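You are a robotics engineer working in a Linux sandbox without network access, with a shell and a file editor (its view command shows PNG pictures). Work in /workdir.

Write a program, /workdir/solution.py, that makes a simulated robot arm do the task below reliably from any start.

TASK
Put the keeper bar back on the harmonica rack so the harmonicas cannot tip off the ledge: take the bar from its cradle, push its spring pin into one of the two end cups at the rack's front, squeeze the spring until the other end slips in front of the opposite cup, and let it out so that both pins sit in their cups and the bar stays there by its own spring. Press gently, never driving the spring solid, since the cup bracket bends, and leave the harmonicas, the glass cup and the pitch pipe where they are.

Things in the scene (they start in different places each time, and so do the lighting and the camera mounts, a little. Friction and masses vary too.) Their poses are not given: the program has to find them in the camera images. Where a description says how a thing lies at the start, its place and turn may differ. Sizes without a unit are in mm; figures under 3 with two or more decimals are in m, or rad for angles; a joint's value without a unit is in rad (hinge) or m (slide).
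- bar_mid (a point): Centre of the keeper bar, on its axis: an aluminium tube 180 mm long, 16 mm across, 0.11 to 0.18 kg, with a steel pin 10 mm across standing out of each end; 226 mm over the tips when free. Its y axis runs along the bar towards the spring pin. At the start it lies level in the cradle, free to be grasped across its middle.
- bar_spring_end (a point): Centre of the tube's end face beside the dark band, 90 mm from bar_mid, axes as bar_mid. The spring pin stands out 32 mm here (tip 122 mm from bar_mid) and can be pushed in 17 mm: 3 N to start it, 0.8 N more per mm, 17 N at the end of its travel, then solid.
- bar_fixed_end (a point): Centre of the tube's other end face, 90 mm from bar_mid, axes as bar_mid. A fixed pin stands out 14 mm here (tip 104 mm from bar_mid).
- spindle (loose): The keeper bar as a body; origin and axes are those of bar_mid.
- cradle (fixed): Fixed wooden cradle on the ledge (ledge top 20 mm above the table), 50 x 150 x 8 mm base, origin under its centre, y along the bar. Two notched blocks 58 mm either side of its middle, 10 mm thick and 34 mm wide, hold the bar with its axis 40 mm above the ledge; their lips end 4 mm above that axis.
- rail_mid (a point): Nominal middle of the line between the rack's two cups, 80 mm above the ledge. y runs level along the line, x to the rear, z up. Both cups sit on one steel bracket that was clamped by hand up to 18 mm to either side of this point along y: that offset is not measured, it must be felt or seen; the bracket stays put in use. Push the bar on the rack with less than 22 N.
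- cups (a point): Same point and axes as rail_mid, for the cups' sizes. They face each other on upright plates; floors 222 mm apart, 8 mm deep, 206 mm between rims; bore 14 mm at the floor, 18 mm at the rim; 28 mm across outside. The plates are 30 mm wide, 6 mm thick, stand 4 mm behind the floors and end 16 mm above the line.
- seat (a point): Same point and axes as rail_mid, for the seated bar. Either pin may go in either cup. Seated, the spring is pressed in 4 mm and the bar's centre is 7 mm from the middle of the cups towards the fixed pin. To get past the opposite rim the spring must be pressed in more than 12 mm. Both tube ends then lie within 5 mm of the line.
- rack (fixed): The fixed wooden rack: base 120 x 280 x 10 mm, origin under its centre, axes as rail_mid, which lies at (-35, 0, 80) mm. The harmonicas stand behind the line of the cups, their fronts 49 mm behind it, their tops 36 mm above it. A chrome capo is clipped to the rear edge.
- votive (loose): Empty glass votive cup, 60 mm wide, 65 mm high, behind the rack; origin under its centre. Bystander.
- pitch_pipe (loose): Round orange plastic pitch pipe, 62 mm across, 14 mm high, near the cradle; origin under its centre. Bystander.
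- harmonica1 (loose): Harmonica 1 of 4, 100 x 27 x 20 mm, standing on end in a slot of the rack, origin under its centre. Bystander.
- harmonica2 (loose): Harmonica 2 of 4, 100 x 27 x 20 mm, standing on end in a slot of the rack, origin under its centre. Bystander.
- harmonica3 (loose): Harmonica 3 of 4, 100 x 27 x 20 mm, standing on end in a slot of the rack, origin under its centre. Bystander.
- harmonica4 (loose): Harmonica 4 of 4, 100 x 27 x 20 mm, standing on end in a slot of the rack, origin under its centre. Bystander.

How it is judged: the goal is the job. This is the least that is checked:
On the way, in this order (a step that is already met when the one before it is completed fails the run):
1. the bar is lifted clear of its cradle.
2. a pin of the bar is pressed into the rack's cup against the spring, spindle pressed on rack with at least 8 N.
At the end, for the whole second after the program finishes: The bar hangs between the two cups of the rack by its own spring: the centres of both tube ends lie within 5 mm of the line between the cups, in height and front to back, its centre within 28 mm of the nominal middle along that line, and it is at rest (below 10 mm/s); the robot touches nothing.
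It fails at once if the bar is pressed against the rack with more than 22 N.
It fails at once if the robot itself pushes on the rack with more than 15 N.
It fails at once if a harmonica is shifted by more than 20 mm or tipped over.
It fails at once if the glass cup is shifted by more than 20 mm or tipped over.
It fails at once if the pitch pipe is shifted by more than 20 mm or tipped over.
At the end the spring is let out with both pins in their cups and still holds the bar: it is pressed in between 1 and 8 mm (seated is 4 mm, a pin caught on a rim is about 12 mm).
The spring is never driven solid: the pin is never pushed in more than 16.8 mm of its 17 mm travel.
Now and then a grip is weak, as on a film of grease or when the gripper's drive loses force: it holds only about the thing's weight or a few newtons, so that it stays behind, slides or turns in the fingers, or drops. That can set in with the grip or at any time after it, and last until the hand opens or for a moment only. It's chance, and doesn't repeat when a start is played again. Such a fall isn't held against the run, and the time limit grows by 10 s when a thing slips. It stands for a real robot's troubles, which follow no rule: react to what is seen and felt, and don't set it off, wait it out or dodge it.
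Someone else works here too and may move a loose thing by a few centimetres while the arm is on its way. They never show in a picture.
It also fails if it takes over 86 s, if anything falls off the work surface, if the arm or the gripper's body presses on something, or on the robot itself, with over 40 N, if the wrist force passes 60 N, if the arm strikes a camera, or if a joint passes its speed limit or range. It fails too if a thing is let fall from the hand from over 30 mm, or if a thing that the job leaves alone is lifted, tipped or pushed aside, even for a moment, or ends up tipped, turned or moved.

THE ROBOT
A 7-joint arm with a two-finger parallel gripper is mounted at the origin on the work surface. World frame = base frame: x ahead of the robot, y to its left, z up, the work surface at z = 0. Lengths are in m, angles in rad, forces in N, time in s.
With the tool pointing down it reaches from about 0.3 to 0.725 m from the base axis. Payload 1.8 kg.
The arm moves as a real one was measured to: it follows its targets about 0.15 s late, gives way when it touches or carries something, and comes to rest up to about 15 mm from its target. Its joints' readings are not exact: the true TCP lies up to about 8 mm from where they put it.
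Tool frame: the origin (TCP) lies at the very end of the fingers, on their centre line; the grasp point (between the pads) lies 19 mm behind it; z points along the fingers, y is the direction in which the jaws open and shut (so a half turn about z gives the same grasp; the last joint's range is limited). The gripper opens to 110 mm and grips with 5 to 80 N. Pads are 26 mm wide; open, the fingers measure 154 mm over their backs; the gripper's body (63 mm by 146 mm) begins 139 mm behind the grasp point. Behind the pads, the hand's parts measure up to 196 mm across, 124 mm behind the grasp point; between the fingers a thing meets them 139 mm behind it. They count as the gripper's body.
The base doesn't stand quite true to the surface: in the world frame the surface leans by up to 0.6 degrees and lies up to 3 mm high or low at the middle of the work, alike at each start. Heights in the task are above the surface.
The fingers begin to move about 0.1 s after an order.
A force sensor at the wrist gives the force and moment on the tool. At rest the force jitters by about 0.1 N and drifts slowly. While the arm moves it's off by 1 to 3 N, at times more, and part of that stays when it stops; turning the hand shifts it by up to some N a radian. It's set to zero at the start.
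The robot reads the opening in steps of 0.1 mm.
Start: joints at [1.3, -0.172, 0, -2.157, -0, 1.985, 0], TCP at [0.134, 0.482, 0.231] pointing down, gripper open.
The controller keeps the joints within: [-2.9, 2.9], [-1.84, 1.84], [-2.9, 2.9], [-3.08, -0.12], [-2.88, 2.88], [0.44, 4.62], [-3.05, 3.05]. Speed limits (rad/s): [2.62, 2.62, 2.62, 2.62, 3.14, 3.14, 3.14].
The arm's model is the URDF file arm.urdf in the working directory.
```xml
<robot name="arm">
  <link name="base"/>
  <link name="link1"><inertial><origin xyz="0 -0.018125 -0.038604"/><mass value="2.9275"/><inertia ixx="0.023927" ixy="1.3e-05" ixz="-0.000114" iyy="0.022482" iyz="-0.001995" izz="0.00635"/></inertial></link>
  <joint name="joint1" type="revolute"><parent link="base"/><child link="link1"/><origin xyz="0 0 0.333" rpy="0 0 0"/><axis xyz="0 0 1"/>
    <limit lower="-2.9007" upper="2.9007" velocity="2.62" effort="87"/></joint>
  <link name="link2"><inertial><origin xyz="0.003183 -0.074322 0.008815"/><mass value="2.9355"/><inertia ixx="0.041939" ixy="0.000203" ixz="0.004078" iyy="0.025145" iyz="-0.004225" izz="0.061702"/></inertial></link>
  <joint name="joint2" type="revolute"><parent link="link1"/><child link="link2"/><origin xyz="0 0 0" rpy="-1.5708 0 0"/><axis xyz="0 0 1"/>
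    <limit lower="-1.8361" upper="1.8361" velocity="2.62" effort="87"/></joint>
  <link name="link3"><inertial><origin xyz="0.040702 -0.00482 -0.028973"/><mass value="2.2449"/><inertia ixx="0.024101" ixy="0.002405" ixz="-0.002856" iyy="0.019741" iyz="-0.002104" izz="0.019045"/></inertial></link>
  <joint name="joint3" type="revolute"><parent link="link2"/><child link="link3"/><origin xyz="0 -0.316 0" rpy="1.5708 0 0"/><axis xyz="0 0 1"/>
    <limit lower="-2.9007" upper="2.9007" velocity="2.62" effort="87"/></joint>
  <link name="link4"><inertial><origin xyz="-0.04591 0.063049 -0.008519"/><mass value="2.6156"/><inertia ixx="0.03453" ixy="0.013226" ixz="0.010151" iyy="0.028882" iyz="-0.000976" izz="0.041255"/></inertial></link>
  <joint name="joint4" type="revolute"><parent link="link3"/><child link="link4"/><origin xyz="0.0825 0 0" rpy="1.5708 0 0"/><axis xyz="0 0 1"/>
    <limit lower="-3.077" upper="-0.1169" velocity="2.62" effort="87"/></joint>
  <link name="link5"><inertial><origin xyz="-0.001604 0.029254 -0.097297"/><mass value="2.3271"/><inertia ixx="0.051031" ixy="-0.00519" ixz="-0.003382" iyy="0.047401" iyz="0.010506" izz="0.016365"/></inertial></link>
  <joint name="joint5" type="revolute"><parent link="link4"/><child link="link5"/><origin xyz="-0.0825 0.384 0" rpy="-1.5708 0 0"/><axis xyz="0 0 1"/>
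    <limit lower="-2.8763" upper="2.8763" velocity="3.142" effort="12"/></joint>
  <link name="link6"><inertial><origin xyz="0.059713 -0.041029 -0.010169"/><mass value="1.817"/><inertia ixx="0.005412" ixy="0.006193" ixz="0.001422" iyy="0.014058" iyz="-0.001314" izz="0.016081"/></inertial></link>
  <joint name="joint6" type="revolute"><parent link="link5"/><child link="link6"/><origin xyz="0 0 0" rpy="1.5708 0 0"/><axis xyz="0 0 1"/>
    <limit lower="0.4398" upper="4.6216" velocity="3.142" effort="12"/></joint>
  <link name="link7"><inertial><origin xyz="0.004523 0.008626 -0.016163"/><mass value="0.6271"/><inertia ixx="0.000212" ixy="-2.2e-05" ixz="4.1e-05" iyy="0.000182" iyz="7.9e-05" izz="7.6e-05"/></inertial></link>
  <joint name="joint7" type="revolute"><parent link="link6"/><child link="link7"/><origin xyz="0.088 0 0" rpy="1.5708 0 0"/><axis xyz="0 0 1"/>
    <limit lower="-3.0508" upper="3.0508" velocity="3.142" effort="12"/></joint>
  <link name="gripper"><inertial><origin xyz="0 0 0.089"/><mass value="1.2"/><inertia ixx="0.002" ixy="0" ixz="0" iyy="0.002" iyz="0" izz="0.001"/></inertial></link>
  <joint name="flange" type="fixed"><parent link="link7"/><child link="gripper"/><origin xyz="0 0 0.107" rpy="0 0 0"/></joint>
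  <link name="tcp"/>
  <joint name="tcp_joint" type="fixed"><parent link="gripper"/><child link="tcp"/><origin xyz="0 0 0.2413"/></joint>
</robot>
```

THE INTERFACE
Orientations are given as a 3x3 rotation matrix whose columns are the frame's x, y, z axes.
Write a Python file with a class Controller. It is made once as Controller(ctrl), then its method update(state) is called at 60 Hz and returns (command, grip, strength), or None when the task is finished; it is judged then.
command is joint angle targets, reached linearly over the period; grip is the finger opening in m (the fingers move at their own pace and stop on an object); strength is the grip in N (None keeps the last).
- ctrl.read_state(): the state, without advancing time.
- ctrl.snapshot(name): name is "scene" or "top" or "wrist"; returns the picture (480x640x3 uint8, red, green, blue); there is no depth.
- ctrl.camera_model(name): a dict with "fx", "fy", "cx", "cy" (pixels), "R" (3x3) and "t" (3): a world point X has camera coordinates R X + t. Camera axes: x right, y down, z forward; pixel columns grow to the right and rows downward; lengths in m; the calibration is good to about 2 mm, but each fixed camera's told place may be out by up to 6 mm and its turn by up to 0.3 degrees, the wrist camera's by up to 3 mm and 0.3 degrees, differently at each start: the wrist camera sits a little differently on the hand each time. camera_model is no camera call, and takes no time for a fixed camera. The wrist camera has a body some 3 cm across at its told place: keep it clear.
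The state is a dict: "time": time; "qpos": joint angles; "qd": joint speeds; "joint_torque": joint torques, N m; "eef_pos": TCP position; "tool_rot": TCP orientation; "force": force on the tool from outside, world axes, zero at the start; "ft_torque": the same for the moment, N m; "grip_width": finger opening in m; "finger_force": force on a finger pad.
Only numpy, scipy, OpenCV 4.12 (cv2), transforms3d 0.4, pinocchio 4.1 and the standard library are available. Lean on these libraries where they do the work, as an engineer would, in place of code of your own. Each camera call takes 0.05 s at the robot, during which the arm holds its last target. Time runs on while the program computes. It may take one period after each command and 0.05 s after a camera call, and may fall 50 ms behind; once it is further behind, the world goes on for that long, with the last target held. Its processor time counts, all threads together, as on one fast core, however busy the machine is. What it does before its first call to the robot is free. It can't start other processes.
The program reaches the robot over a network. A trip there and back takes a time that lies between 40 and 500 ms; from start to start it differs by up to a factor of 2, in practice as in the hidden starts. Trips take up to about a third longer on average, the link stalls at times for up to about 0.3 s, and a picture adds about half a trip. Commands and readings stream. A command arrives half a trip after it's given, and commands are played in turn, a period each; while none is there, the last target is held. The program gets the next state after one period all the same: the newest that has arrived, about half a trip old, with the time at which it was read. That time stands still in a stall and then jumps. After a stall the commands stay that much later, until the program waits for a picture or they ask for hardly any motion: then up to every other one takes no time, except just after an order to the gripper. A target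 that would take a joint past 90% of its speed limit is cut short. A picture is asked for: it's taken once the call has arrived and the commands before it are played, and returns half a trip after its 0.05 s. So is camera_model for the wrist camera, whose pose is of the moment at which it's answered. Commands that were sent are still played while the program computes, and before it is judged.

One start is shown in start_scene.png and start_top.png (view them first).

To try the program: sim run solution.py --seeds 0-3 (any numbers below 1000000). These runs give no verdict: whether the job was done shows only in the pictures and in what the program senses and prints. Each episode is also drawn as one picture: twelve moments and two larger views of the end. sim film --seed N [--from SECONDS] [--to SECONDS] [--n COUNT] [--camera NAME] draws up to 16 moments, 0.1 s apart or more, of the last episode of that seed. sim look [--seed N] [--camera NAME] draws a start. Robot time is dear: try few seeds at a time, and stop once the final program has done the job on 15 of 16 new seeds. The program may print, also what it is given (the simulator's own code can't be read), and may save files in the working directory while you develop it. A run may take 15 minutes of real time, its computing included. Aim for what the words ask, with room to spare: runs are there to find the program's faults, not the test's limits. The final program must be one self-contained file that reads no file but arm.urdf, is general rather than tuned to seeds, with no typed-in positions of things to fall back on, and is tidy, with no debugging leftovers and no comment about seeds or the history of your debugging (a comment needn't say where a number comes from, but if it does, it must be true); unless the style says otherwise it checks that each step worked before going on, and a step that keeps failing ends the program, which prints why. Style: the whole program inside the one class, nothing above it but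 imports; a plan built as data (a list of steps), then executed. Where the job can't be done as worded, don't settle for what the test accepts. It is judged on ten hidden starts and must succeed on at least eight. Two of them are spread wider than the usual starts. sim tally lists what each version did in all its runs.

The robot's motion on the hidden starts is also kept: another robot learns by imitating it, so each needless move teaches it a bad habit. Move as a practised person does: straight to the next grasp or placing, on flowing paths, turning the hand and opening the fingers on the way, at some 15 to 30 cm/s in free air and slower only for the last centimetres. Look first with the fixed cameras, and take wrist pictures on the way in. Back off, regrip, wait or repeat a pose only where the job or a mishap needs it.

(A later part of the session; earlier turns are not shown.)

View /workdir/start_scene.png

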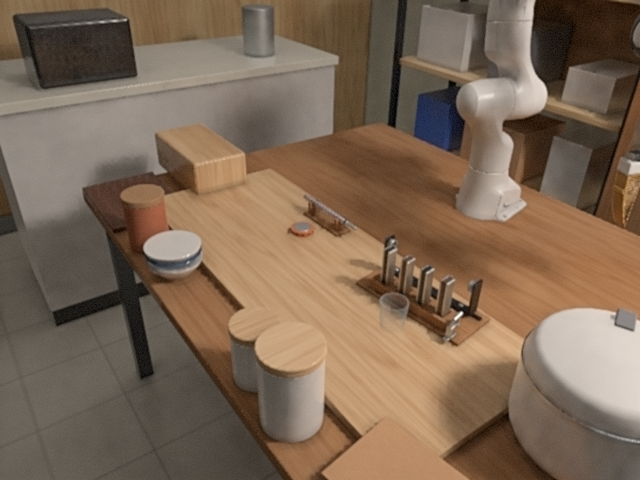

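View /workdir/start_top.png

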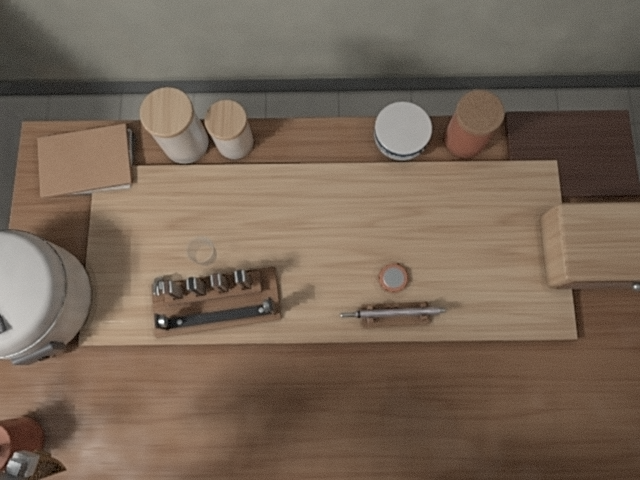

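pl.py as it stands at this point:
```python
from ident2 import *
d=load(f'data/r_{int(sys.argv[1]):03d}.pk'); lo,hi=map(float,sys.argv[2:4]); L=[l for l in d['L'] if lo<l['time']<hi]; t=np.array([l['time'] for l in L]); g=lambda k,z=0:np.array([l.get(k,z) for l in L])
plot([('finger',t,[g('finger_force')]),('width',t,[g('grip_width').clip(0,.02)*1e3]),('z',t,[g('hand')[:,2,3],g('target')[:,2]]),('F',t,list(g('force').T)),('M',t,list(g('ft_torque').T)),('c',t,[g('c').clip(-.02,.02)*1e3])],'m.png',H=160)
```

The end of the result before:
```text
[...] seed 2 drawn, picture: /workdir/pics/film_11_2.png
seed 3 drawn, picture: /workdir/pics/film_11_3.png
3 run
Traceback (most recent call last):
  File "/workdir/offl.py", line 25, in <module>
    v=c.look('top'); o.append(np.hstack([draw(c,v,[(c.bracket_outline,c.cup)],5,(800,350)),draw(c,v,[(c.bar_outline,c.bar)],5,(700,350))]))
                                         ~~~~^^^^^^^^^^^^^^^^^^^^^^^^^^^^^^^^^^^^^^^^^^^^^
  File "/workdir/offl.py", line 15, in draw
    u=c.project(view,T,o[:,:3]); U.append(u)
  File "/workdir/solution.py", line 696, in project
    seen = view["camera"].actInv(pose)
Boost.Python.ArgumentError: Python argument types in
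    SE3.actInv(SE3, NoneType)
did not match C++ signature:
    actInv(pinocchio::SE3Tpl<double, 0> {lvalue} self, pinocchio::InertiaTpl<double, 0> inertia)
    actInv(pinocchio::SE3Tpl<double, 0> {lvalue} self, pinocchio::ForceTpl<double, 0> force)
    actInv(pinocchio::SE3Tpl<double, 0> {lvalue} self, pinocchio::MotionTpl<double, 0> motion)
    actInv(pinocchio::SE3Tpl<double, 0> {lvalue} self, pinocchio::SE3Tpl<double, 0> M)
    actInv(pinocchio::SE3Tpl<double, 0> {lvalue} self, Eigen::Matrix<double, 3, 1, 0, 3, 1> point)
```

View /workdir/pics/film_11_1.png

```bash
cd /workdir; python rep.py 3 sfl 22 | cut -c1-150; python pl.py 3 0 20
```

View /workdir/m.png

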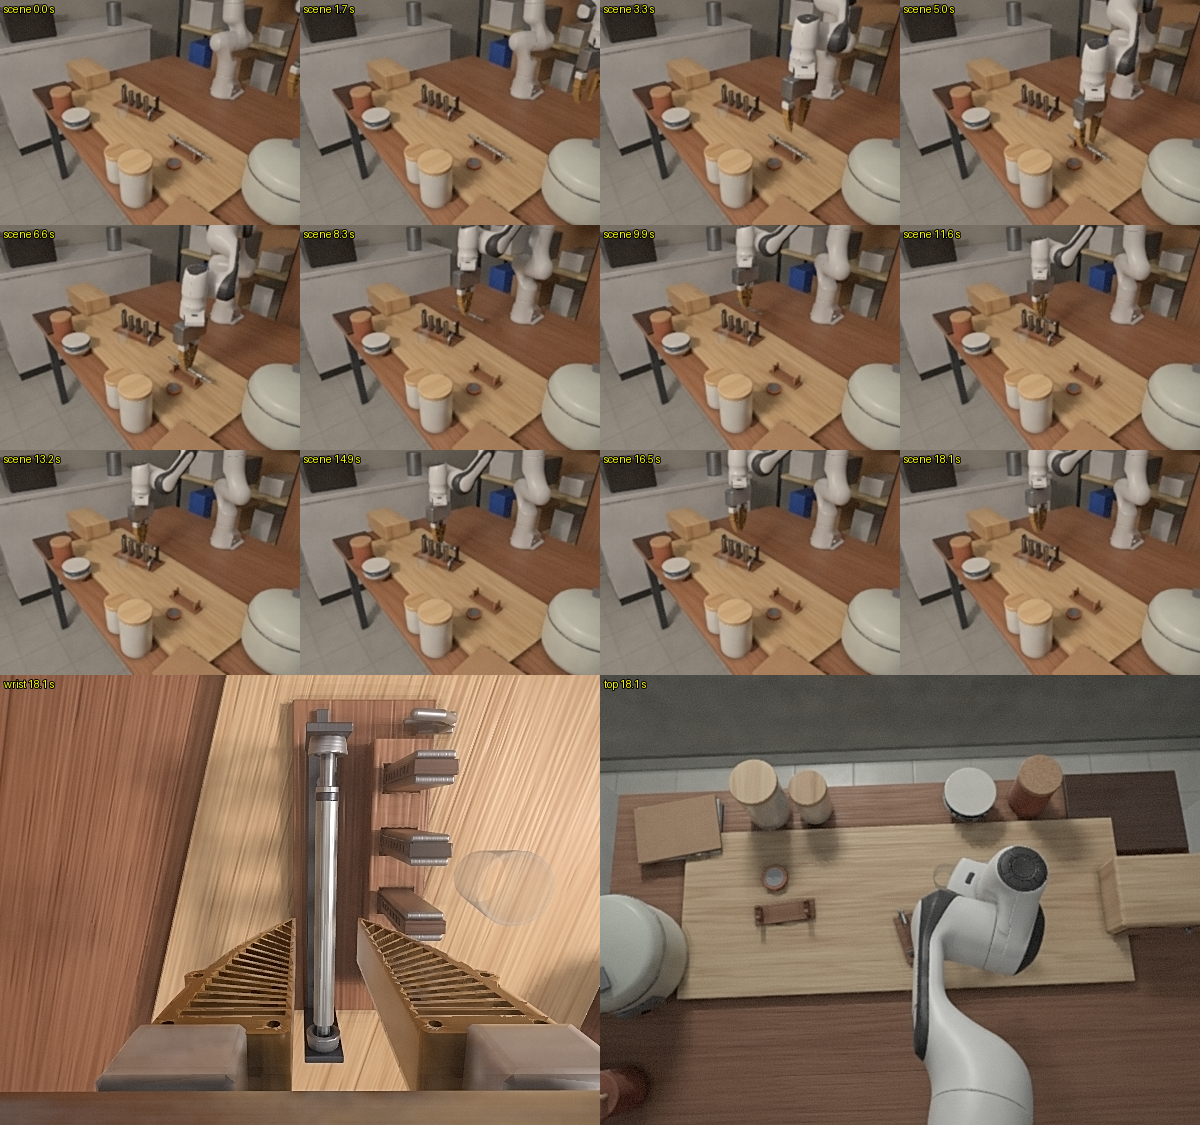

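```text
[('survey', 0.2), ('reach_bar', 0.2), ('sight_bar', 3.5), ('grasp', 3.7), ('carry', 6.0), ('sight_cup', 9.0), ('squeeze', 9.2), ('swing_in', 12.2), ('
0.5 survey bracket_outline [491.3 -33.8  97.7  -0.1   0.  105.4] d [10.3  1.9 -2.3 -0.1  0.   0.4] m 0.72 qd 0.002
0.5 survey bar_outline [597.7 301.   60.2  -0.   -0.   95.5] d [-1.1  0.8  0.2 -0.  -0.  -0.5] m 0.86 qd 0.002
4.0 sight_bar bar_outline [599.2 292.8  60.1   0.    0.   95.7] d [-8.4 -0.7  0.1  0.   0.   0.2] m 0.78 qd 0.007
5.9 grasp grip_outline [597.4 292.8  60.1  -0.    0.   95.7] d [ 0.2  2.6 -0.   0.   0.  -0. ] m 0.86 qd 0.003
5.9 grasp grip_outline [597.5 292.8  60.   -0.    1.1  95.7] d [-0.  -0.1 -0.  -0.   1.1 -0. ] m 0.91 qd 0.003
9.4 sight_cup grip_outline [ 468.  -164.9  151.9    0.1    1.4   97.3] d [ 0.1  0.  -0.6 -0.   1.5 -0. ] m 0.83 qd 0.005
9.4 sight_cup cup_outline [494.1 -45.3  98.7  -0.2  -0.1 105.7] d [-3.5 -0.4 -1.4 -0.2 -0.1  0.3] m 0.92 qd 0.005
12.4 squeeze plate_outline [493.9 -44.3  97.4  -0.2   0.  105.6] d [ 1.1 -0.1 -1.3  0.   0.1 -0. ] m 0.96 qd 0.004
12.4 squeeze band_outline [ 508.7 -151.2   98.7   -0.1    0.    97.6] d [ 5.8  0.   0.   0.  -0.   0. ] m 1.00 qd 0.004
14.7 let_out plate_outline [494.3 -44.5  96.8  -0.2   0.1 105.6] d [-0.4 -0.3 -0.7 -0.   0.  -0. ] m 0.85 qd 0.002
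14.7 let_out band_outline [ 525.5 -155.2   97.5   -0.1   -0.   105.7] d [-1. -0.  0. -0. -0.  0.] m 1.00 qd 0.002
16.7 let_go plate_outline [494.1 -44.7  96.4  -0.2   0.1 105.6] d [-0.1  0.3 -0.4 -0.   0.  -0. ] m 0.89 qd 0.003
16.7 let_go band_outline [ 526.  -158.8   97.4    0.    -0.   105.6] d [-4.5  0.   0.   0.  -0.  -0. ] m 1.00 qd 0.003
9.48 squeeze c 12.5 exp 13.0 f [-0.1 -0.   0.1] tip [41.5 54.1] far [72.4 53.5] err [-0.7  0.7 -0.2] [-0.3  0.1  0.   0.1 -1.3  2.6 -0.6] 50
9.57 squeeze c 12.5 exp 13.0 f [-0.3 -0.1  0.1] tip [41.5 54. ] far [72.3 53.5] err [-0.7  0.7 -0.3] [-0.3 -0.2  0.  -0.1 -1.3  2.5 -0.6] 50
9.65 squeeze c 12.5 exp 13.0 f [-0.2 -0.1  0. ] tip [41.5 54. ] far [72.3 53.5] err [-0.7  0.7 -0.3] [-0.3 -0.3  0.  -0.2 -1.2  2.5 -0.6] 50
9.73 squeeze c 12.5 exp 13.0 f [-0.1  0.1  0.2] tip [41.4 54. ] far [72.3 53.4] err [-0.7  0.7 -0.2] [-0.4  0.1  0.   0.  -1.2  2.7 -0.6] 50
9.82 squeeze c 11.8 exp 12.5 f [0.4 0.3 1.1] tip [40.9 53.3] far [71.8 52.7] err [-1.2  1.2  0.4] [-0.9  3.1  0.   2.  -1.3  3.3 -1.7] 50
9.90 squeeze c 8.7 exp 10.0 f [0.6 0.8 0.9] tip [38.5 50. ] far [69.4 49.5] err [-1.9  1.7  1.4] [-1.4  7.2  0.   4.4 -1.4  4.3 -2.3] 50
9.98 squeeze c 2.6 exp 5.1 f [0.6 0.  0.2] tip [34.2 43.5] far [64.8 43.2] err [-2.   1.7  1.7] [-1.2  8.9  0.   5.7 -1.2  3.7 -1.9] 50
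10.07 squeeze c -4.7 exp 0.0 f [-0.4 -0.6 -0. ] tip [29.1 35.4] far [59.3 35.1] err [-1.8  1.3  1.4] [-0.7  7.7  0.   5.6 -1.   2.4 -1.3] 50
10.15 squeeze c -11.5 exp 0.0 f [-0.9 -0.2  0.6] tip [24.  27.5] far [54.  27.1] err [-1.6  0.8  0.9] [-0.   5.7  0.   4.5 -1.   1.8 -0.5] 50
10.23 squeeze c -16.2 exp 0.0 f [-1.3 -0.3  0.5] tip [19.4 20.5] far [49.2 20.1] err [-1.3  0.2  0.5] [ 0.8  3.2 -0.   2.4 -1.   2.   0.4] 50
10.32 squeeze c -18.2 exp 0.0 f [-1.5 -0.5 -0.2] tip [15.8 15. ] far [45.4 14.6] err [-1.2 -0.5  0.4] [ 2.   1.8 -0.   0.8 -1.1  2.8  2.5] 50
10.40 squeeze c -18.0 exp 0.0 f [-0.4 -0.2 -0.1] tip [13.  10.4] far [42.   9.9] err [-1.5 -0.7  0.6] [ 2.6  2.3 -0.   0.7 -1.1  3.8  5.4] 50
10.48 squeeze c -17.1 exp 0.0 f [-0.6 -0.5  0. ] tip [9.8 6. ] far [38.8  5.5] err [-1.6 -0.4  0.7] [ 2.1  2.8 -0.   1.  -1.2  4.3  5.4] 50
10.56 squeeze c -16.1 exp 0.0 f [-0.7 -0.2 -1. ] tip [7.2 2.6] far [36.1  2.1] err [-1.4 -0.3  0.6] [ 1.9  2.2 -0.   0.5 -1.2  4.3  5.3] 50
10.65 squeeze c -14.2 exp 0.0 f [-0.4 -0.2 -0.7] tip [5.2 0.4] far [34.1 -0.1] err [-0.7 -0.1 -0.2] [ 1.  -0.7 -0.  -1.2 -1.2  3.4  4.3] 50
10.73 squeeze c -12.2 exp 0.0 f [-0.4 -0.  -0. ] tip [4.  0.1] far [33.  -0.4] err [-0.1 -0.3 -0.2] [ 0.9 -3.  -0.  -4.3 -1.1  4.6  3.9] 50
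10.82 squeeze c -10.1 exp 0.0 f [0.  0.  0.1] tip [ 3.1 -0.3] far [32.1 -0.8] err [ 0.6 -0.5 -0.6] [ 1.  -5.4 -0.  -6.6 -1.   4.4  3.5] 50
10.90 squeeze c -7.8 exp 0.0 f [-0.2 -0.2  0.2] tip [ 2.5 -0.8] far [31.6 -1.4] err [ 0.8 -0.6 -1.1] [ 1.  -7.1 -0.  -7.2 -1.   3.6  3.1] 50
10.98 squeeze c -5.3 exp 0.0 f [-0.4 -0.1  0.2] tip [ 2.1 -1.2] far [31.3 -1.7] err [ 0.8 -0.5 -1.4] [ 0.8 -7.6 -0.  -7.  -0.9  2.9  2.5] 50
11.07 squeeze c -3.0 exp 0.0 f [-0.   0.2  0.3] tip [ 1.7 -1.1] far [30.9 -1.6] err [ 0.9 -0.3 -1.4] [ 0.4 -7.1 -0.  -6.5 -0.9  2.5  1.8] 50
11.15 squeeze c -1.2 exp 0.0 f [-0.3 -0.2 -0.1] tip [ 1.3 -0.8] far [30.7 -1.2] err [ 0.9 -0.2 -1. ] [ 0.2 -6.  -0.  -5.7 -0.8  2.2  1.3] 50
11.23 squeeze c 0.7 exp 3.5 f [-3.4  0.6  0.4] tip [ 1.2 -0.6] far [30.5 -0.9] err [ 0.7  0.1 -0.8] [-0.3 -4.7 -0.  -4.7 -0.8  2.2  0.6] 50
11.32 squeeze c 2.2 exp 4.8 f [-4.3  0.4  0.3] tip [ 1.  -0.4] far [30.4 -0.7] err [ 0.7  0.2 -0.6] [-0.5 -3.7 -0.  -3.7 -0.7  1.5  0.2] 50
11.40 squeeze c 3.6 exp 5.9 f [-5.9  0.4 -0.1] tip [ 0.8 -0.4] far [30.3 -0.6] err [ 0.6  0.2 -0.5] [-0.4 -3.1 -0.  -2.9 -0.7  0.8 -0.1] 50
11.48 squeeze c 5.0 exp 7.0 f [-6.9  0.7  0. ] tip [ 0.6 -0.4] far [30.2 -0.6] err [ 0.6  0.2 -0.5] [-0.4 -2.7 -0.  -2.2 -0.7  0.2 -0.4] 50
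11.57 squeeze c 6.5 exp 8.2 f [-8.1  1.  -0.1] tip [ 0.4 -0.4] far [30.  -0.6] err [ 0.6  0.3 -0.5] [-0.5 -2.3 -0.  -1.7 -0.6 -0.3 -0.7] 50
11.65 squeeze c 8.0 exp 9.4 f [-9.3  1.1  0.1] tip [ 0.2 -0.4] far [29.8 -0.5] err [ 0.5  0.3 -0.5] [-0.6 -2.  -0.  -1.2 -0.6 -0.6 -1. ] 50
11.73 squeeze c 9.4 exp 10.5 f [-10.3   1.2  -0.1] tip [ 0.  -0.4] far [29.7 -0.4] err [ 0.5  0.3 -0.4] [-0.7 -1.6 -0.  -0.8 -0.5 -0.9 -1.2] 50
11.82 squeeze c 10.8 exp 11.7 f [-11.2   1.2  -0. ] tip [-0.1 -0.3] far [29.5 -0.4] err [ 0.5  0.4 -0.3] [-0.7 -1.1 -0.  -0.4 -0.5 -1.2 -1.4] 50
11.90 squeeze c 12.3 exp 12.8 f [-12.1   1.4   0.3] tip [-0.3 -0.3] far [29.4 -0.3] err [ 0.4  0.4 -0.3] [-0.8 -0.7 -0.   0.  -0.5 -1.4 -1.7] 50
11.98 squeeze c 13.6 exp 13.9 f [-13.6   1.4  -0.1] tip [-0.5 -0.2] far [29.2 -0.2] err [ 0.4  0.5 -0.2] [-0.9 -0.3 -0.   0.4 -0.4 -1.7 -2. ] 50
12.07 squeeze c 14.6 exp 14.7 f [-14.    1.4  -0.1] tip [-0.6 -0.2] far [29.2 -0.1] err [ 0.3  0.6 -0.2] [-1.1  0.1 -0.   0.8 -0.4 -1.6 -2.5] 50
12.15 squeeze c 15.0 exp 15.0 f [-14.3   1.5  -0.2] tip [-0.7 -0.1] far [29.1 -0.1] err [ 0.3  0.7 -0.1] [-1.2  0.3 -0.   0.9 -0.4 -1.5 -2.6] 50
12.51 swing_i c 13.8 exp 14.0 f [-14.3   1.4  -0.1] tip [-0.5  1.3] far [29.1  1.3] err [ 0.3  0.7 -0. ] [-1.2  0.4 -0.   0.9 -0.4 -1.5 -2.5] 50
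12.59 swing_i c 13.8 exp 14.0 f [-14.2   1.3  -0.1] tip [-0.5  1.3] far [29.1  1.3] err [ 0.3  0.7 -0. ] [-1.2  0.4 -0.   0.9 -0.4 -1.5 -2.5] 50
12.68 swing_i c 13.8 exp 14.0 f [-14.3   1.3  -0. ] tip [-0.5  1.3] far [29.1  1.3] err [ 0.3  0.7 -0. ] [-1.2  0.4 -0.   0.9 -0.4 -1.5 -2.5] 50
12.76 swing_i c 13.8 exp 14.0 f [-14.2   1.4  -0.1] tip [-0.5  1.3] far [29.1  1.3] err [0.3 0.6 0. ] [-1.1  0.5 -0.   0.9 -0.4 -1.4 -2.8] 50
12.84 swing_i c 13.9 exp 14.1 f [-14.5   1.4   0.1] tip [-0.5  1.2] far [29.1  1.2] err [-0.1  0.3  0.3] [-0.3  1.6 -0.   1.5 -0.4 -0.8 -5.4] 50
12.93 swing_i c 14.2 exp 14.4 f [-14.8   1.2   0.4] tip [-0.4  0.9] far [27.7  1. ] err [-0.6 -0.   0.6] [ 0.5  3.2 -0.   2.8 -0.4 -0.5 -8.5] 50
13.01 swing_i c 14.6 exp 14.6 f [-15.2   1.6   0.4] tip [-0.5  0.7] far [24.6  0.8] err [-0.6 -0.   0.8] [ 0.5  4.1 -0.   3.7 -0.4 -1.2 -9.3] 50
13.09 swing_i c 14.5 exp 14.6 f [-14.1   1.    0. ] tip [-0.4  0.7] far [21.   0.9] err [-0.5 -0.2  0.8] [ 0.7  4.5 -0.   4.4 -0.4 -2.6 -8.1] 50
13.18 swing_i c 14.3 exp 14.5 f [-14.2   0.8   0.5] tip [-0.4  0.6] far [17.3  0.9] err [-0.3 -0.3  0.7] [ 0.9  4.6 -0.   5.  -0.5 -4.1 -6.9] 50
13.26 swing_i c 14.3 exp 14.5 f [-14.2   0.3   0.2] tip [-0.4  0.4] far [13.5  0.7] err [-0.2 -0.3  0.6] [ 0.8  4.4 -0.   5.4 -0.5 -5.2 -5.9] 50
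13.33 swing_i c 14.4 exp 14.5 f [-14.5   0.1   0.4] tip [-0.4  0.3] far [10.1  0.6] err [-0.2 -0.3  0.5] [ 0.8  4.5 -0.   5.8 -0.5 -5.6 -6.5] 50
13.43 swing_i c 14.4 exp 14.5 f [-14.8   0.1   0.1] tip [-0.4  0.3] far [6.  0.6] err [ 0.1 -0.2  0.5] [ 0.6  3.7 -0.   4.8 -0.5 -5.3 -3.9] 50
13.51 swing_i c 14.4 exp 14.5 f [-14.5  -0.3   0.5] tip [-0.4  0.3] far [2.4 0.7] err [ 0.3 -0.2  0.5] [ 0.5  3.1 -0.   3.8 -0.5 -4.7 -2.1] 50
13.59 swing_i c 14.4 exp 14.5 f [-14.8  -0.5   0.4] tip [-0.4  0.3] far [-0.1  0.6] err [ 0.6 -0.1  0.4] [ 0.1  1.9 -0.   2.3 -0.5 -3.9  0.8] 50
13.68 let_out c 14.4 exp 14.5 f [-14.6  -0.5   0.4] tip [-0.5  0.2] far [-0.9  0.5] err [ 0.7 -0.   0.4] [-0.1  1.  -0.   1.1 -0.5 -3.1  2.2] 50
13.76 let_out c 14.4 exp 14.5 f [-14.6  -0.4   0.4] tip [-0.5  0.2] far [-0.9  0.4] err [ 0.7 -0.   0.3] [-0.1  0.7 -0.   0.6 -0.5 -2.6  2.2] 50
13.84 let_out c 14.4 exp 14.5 f [-14.6  -0.5   0.1] tip [-0.5  0.2] far [-0.9  0.4] err [ 0.7 -0.   0.3] [-0.1  0.3 -0.   0.2 -0.5 -2.1  2.2] 50
13.93 let_out c 14.4 exp 14.5 f [-14.5  -0.5   0.2] tip [-0.5  0.2] far [-0.9  0.3] err [0.7 0.1 0.2] [-0.2  0.1 -0.  -0.2 -0.5 -1.6  2.1] 50
14.01 let_out c 14.3 exp 14.4 f [-14.2  -0.3   0.3] tip [-0.5  0.1] far [-0.9  0.2] err [0.6 0.6 0.2] [-1.1  0.3 -0.   0.2 -0.6 -1.2  1. ] 50
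14.09 let_out c 13.0 exp 13.4 f [-13.1  -0.3   0.5] tip [-0.5  0.1] far [-0.6  0.1] err [0.3 1.  0.1] [-1.7  0.7 -0.   0.8 -0.6 -0.8 -0.6] 50
14.18 let_out c 10.6 exp 11.5 f [-11.7  -0.7   0.9] tip [-0.5  0.1] far [-0.6  0.2] err [0.4 0.7 0.2] [-1.2  0.6 -0.   0.6 -0.7 -1.  -0.2] 50
14.26 let_out c 8.3 exp 9.7 f [-10.4  -0.3   0.8] tip [-0.5  0.2] far [-0.6  0.2] err [0.5 0.4 0.2] [-0.6  0.3 -0.   0.1 -0.7 -0.9  0.2] 50
14.33 let_out c 7.0 exp 8.6 f [-9.4 -0.3  0.5] tip [-0.5  0.1] far [-0.6  0.2] err [0.5 0.2 0.2] [-0.2 -0.2 -0.  -0.6 -0.8 -0.6  0.6] 50
14.43 let_go c 7.0 exp 8.6 f [-8.8 -0.4  0.3] tip [-0.2  0.7] far [-0.4  0.7] err [ 0.6 -0.   0.1] [ 0.1 -0.8 -0.  -1.2 -0.8 -0.3  0.9] 50
14.78 let_go c 7.0 exp 8.6 f [-8.6 -0.5  0.3] tip [-0.2  0.7] far [-0.4  0.7] err [ 0.6 -0.1  0.1] [ 0.1 -0.8 -0.  -1.2 -0.8 -0.3  0.9] 50
14.86 let_go c 7.0 exp 8.6 f [-8.7 -0.5  0.4] tip [-0.2  0.7] far [-0.4  0.7] err [ 0.6 -0.1  0.1] [ 0.1 -0.8 -0.  -1.2 -0.8 -0.3  0.9] 50
14.94 let_go c 7.0 exp 8.6 f [-8.6 -0.4  0.4] tip [-0.2  0.7] far [-0.4  0.7] err [ 0.6 -0.   0.1] [ 0.1 -0.8 -0.  -1.2 -0.8 -0.3  0.9] 50
15.03 let_go c 7.0 exp 8.6 f [-8.5 -0.6  0.4] tip [-0.2  0.7] far [-0.3  0.7] err [0.4 0.3 0.1] [-0.4 -0.2 -0.  -0.4 -0.8 -0.5  0.3] 50
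```

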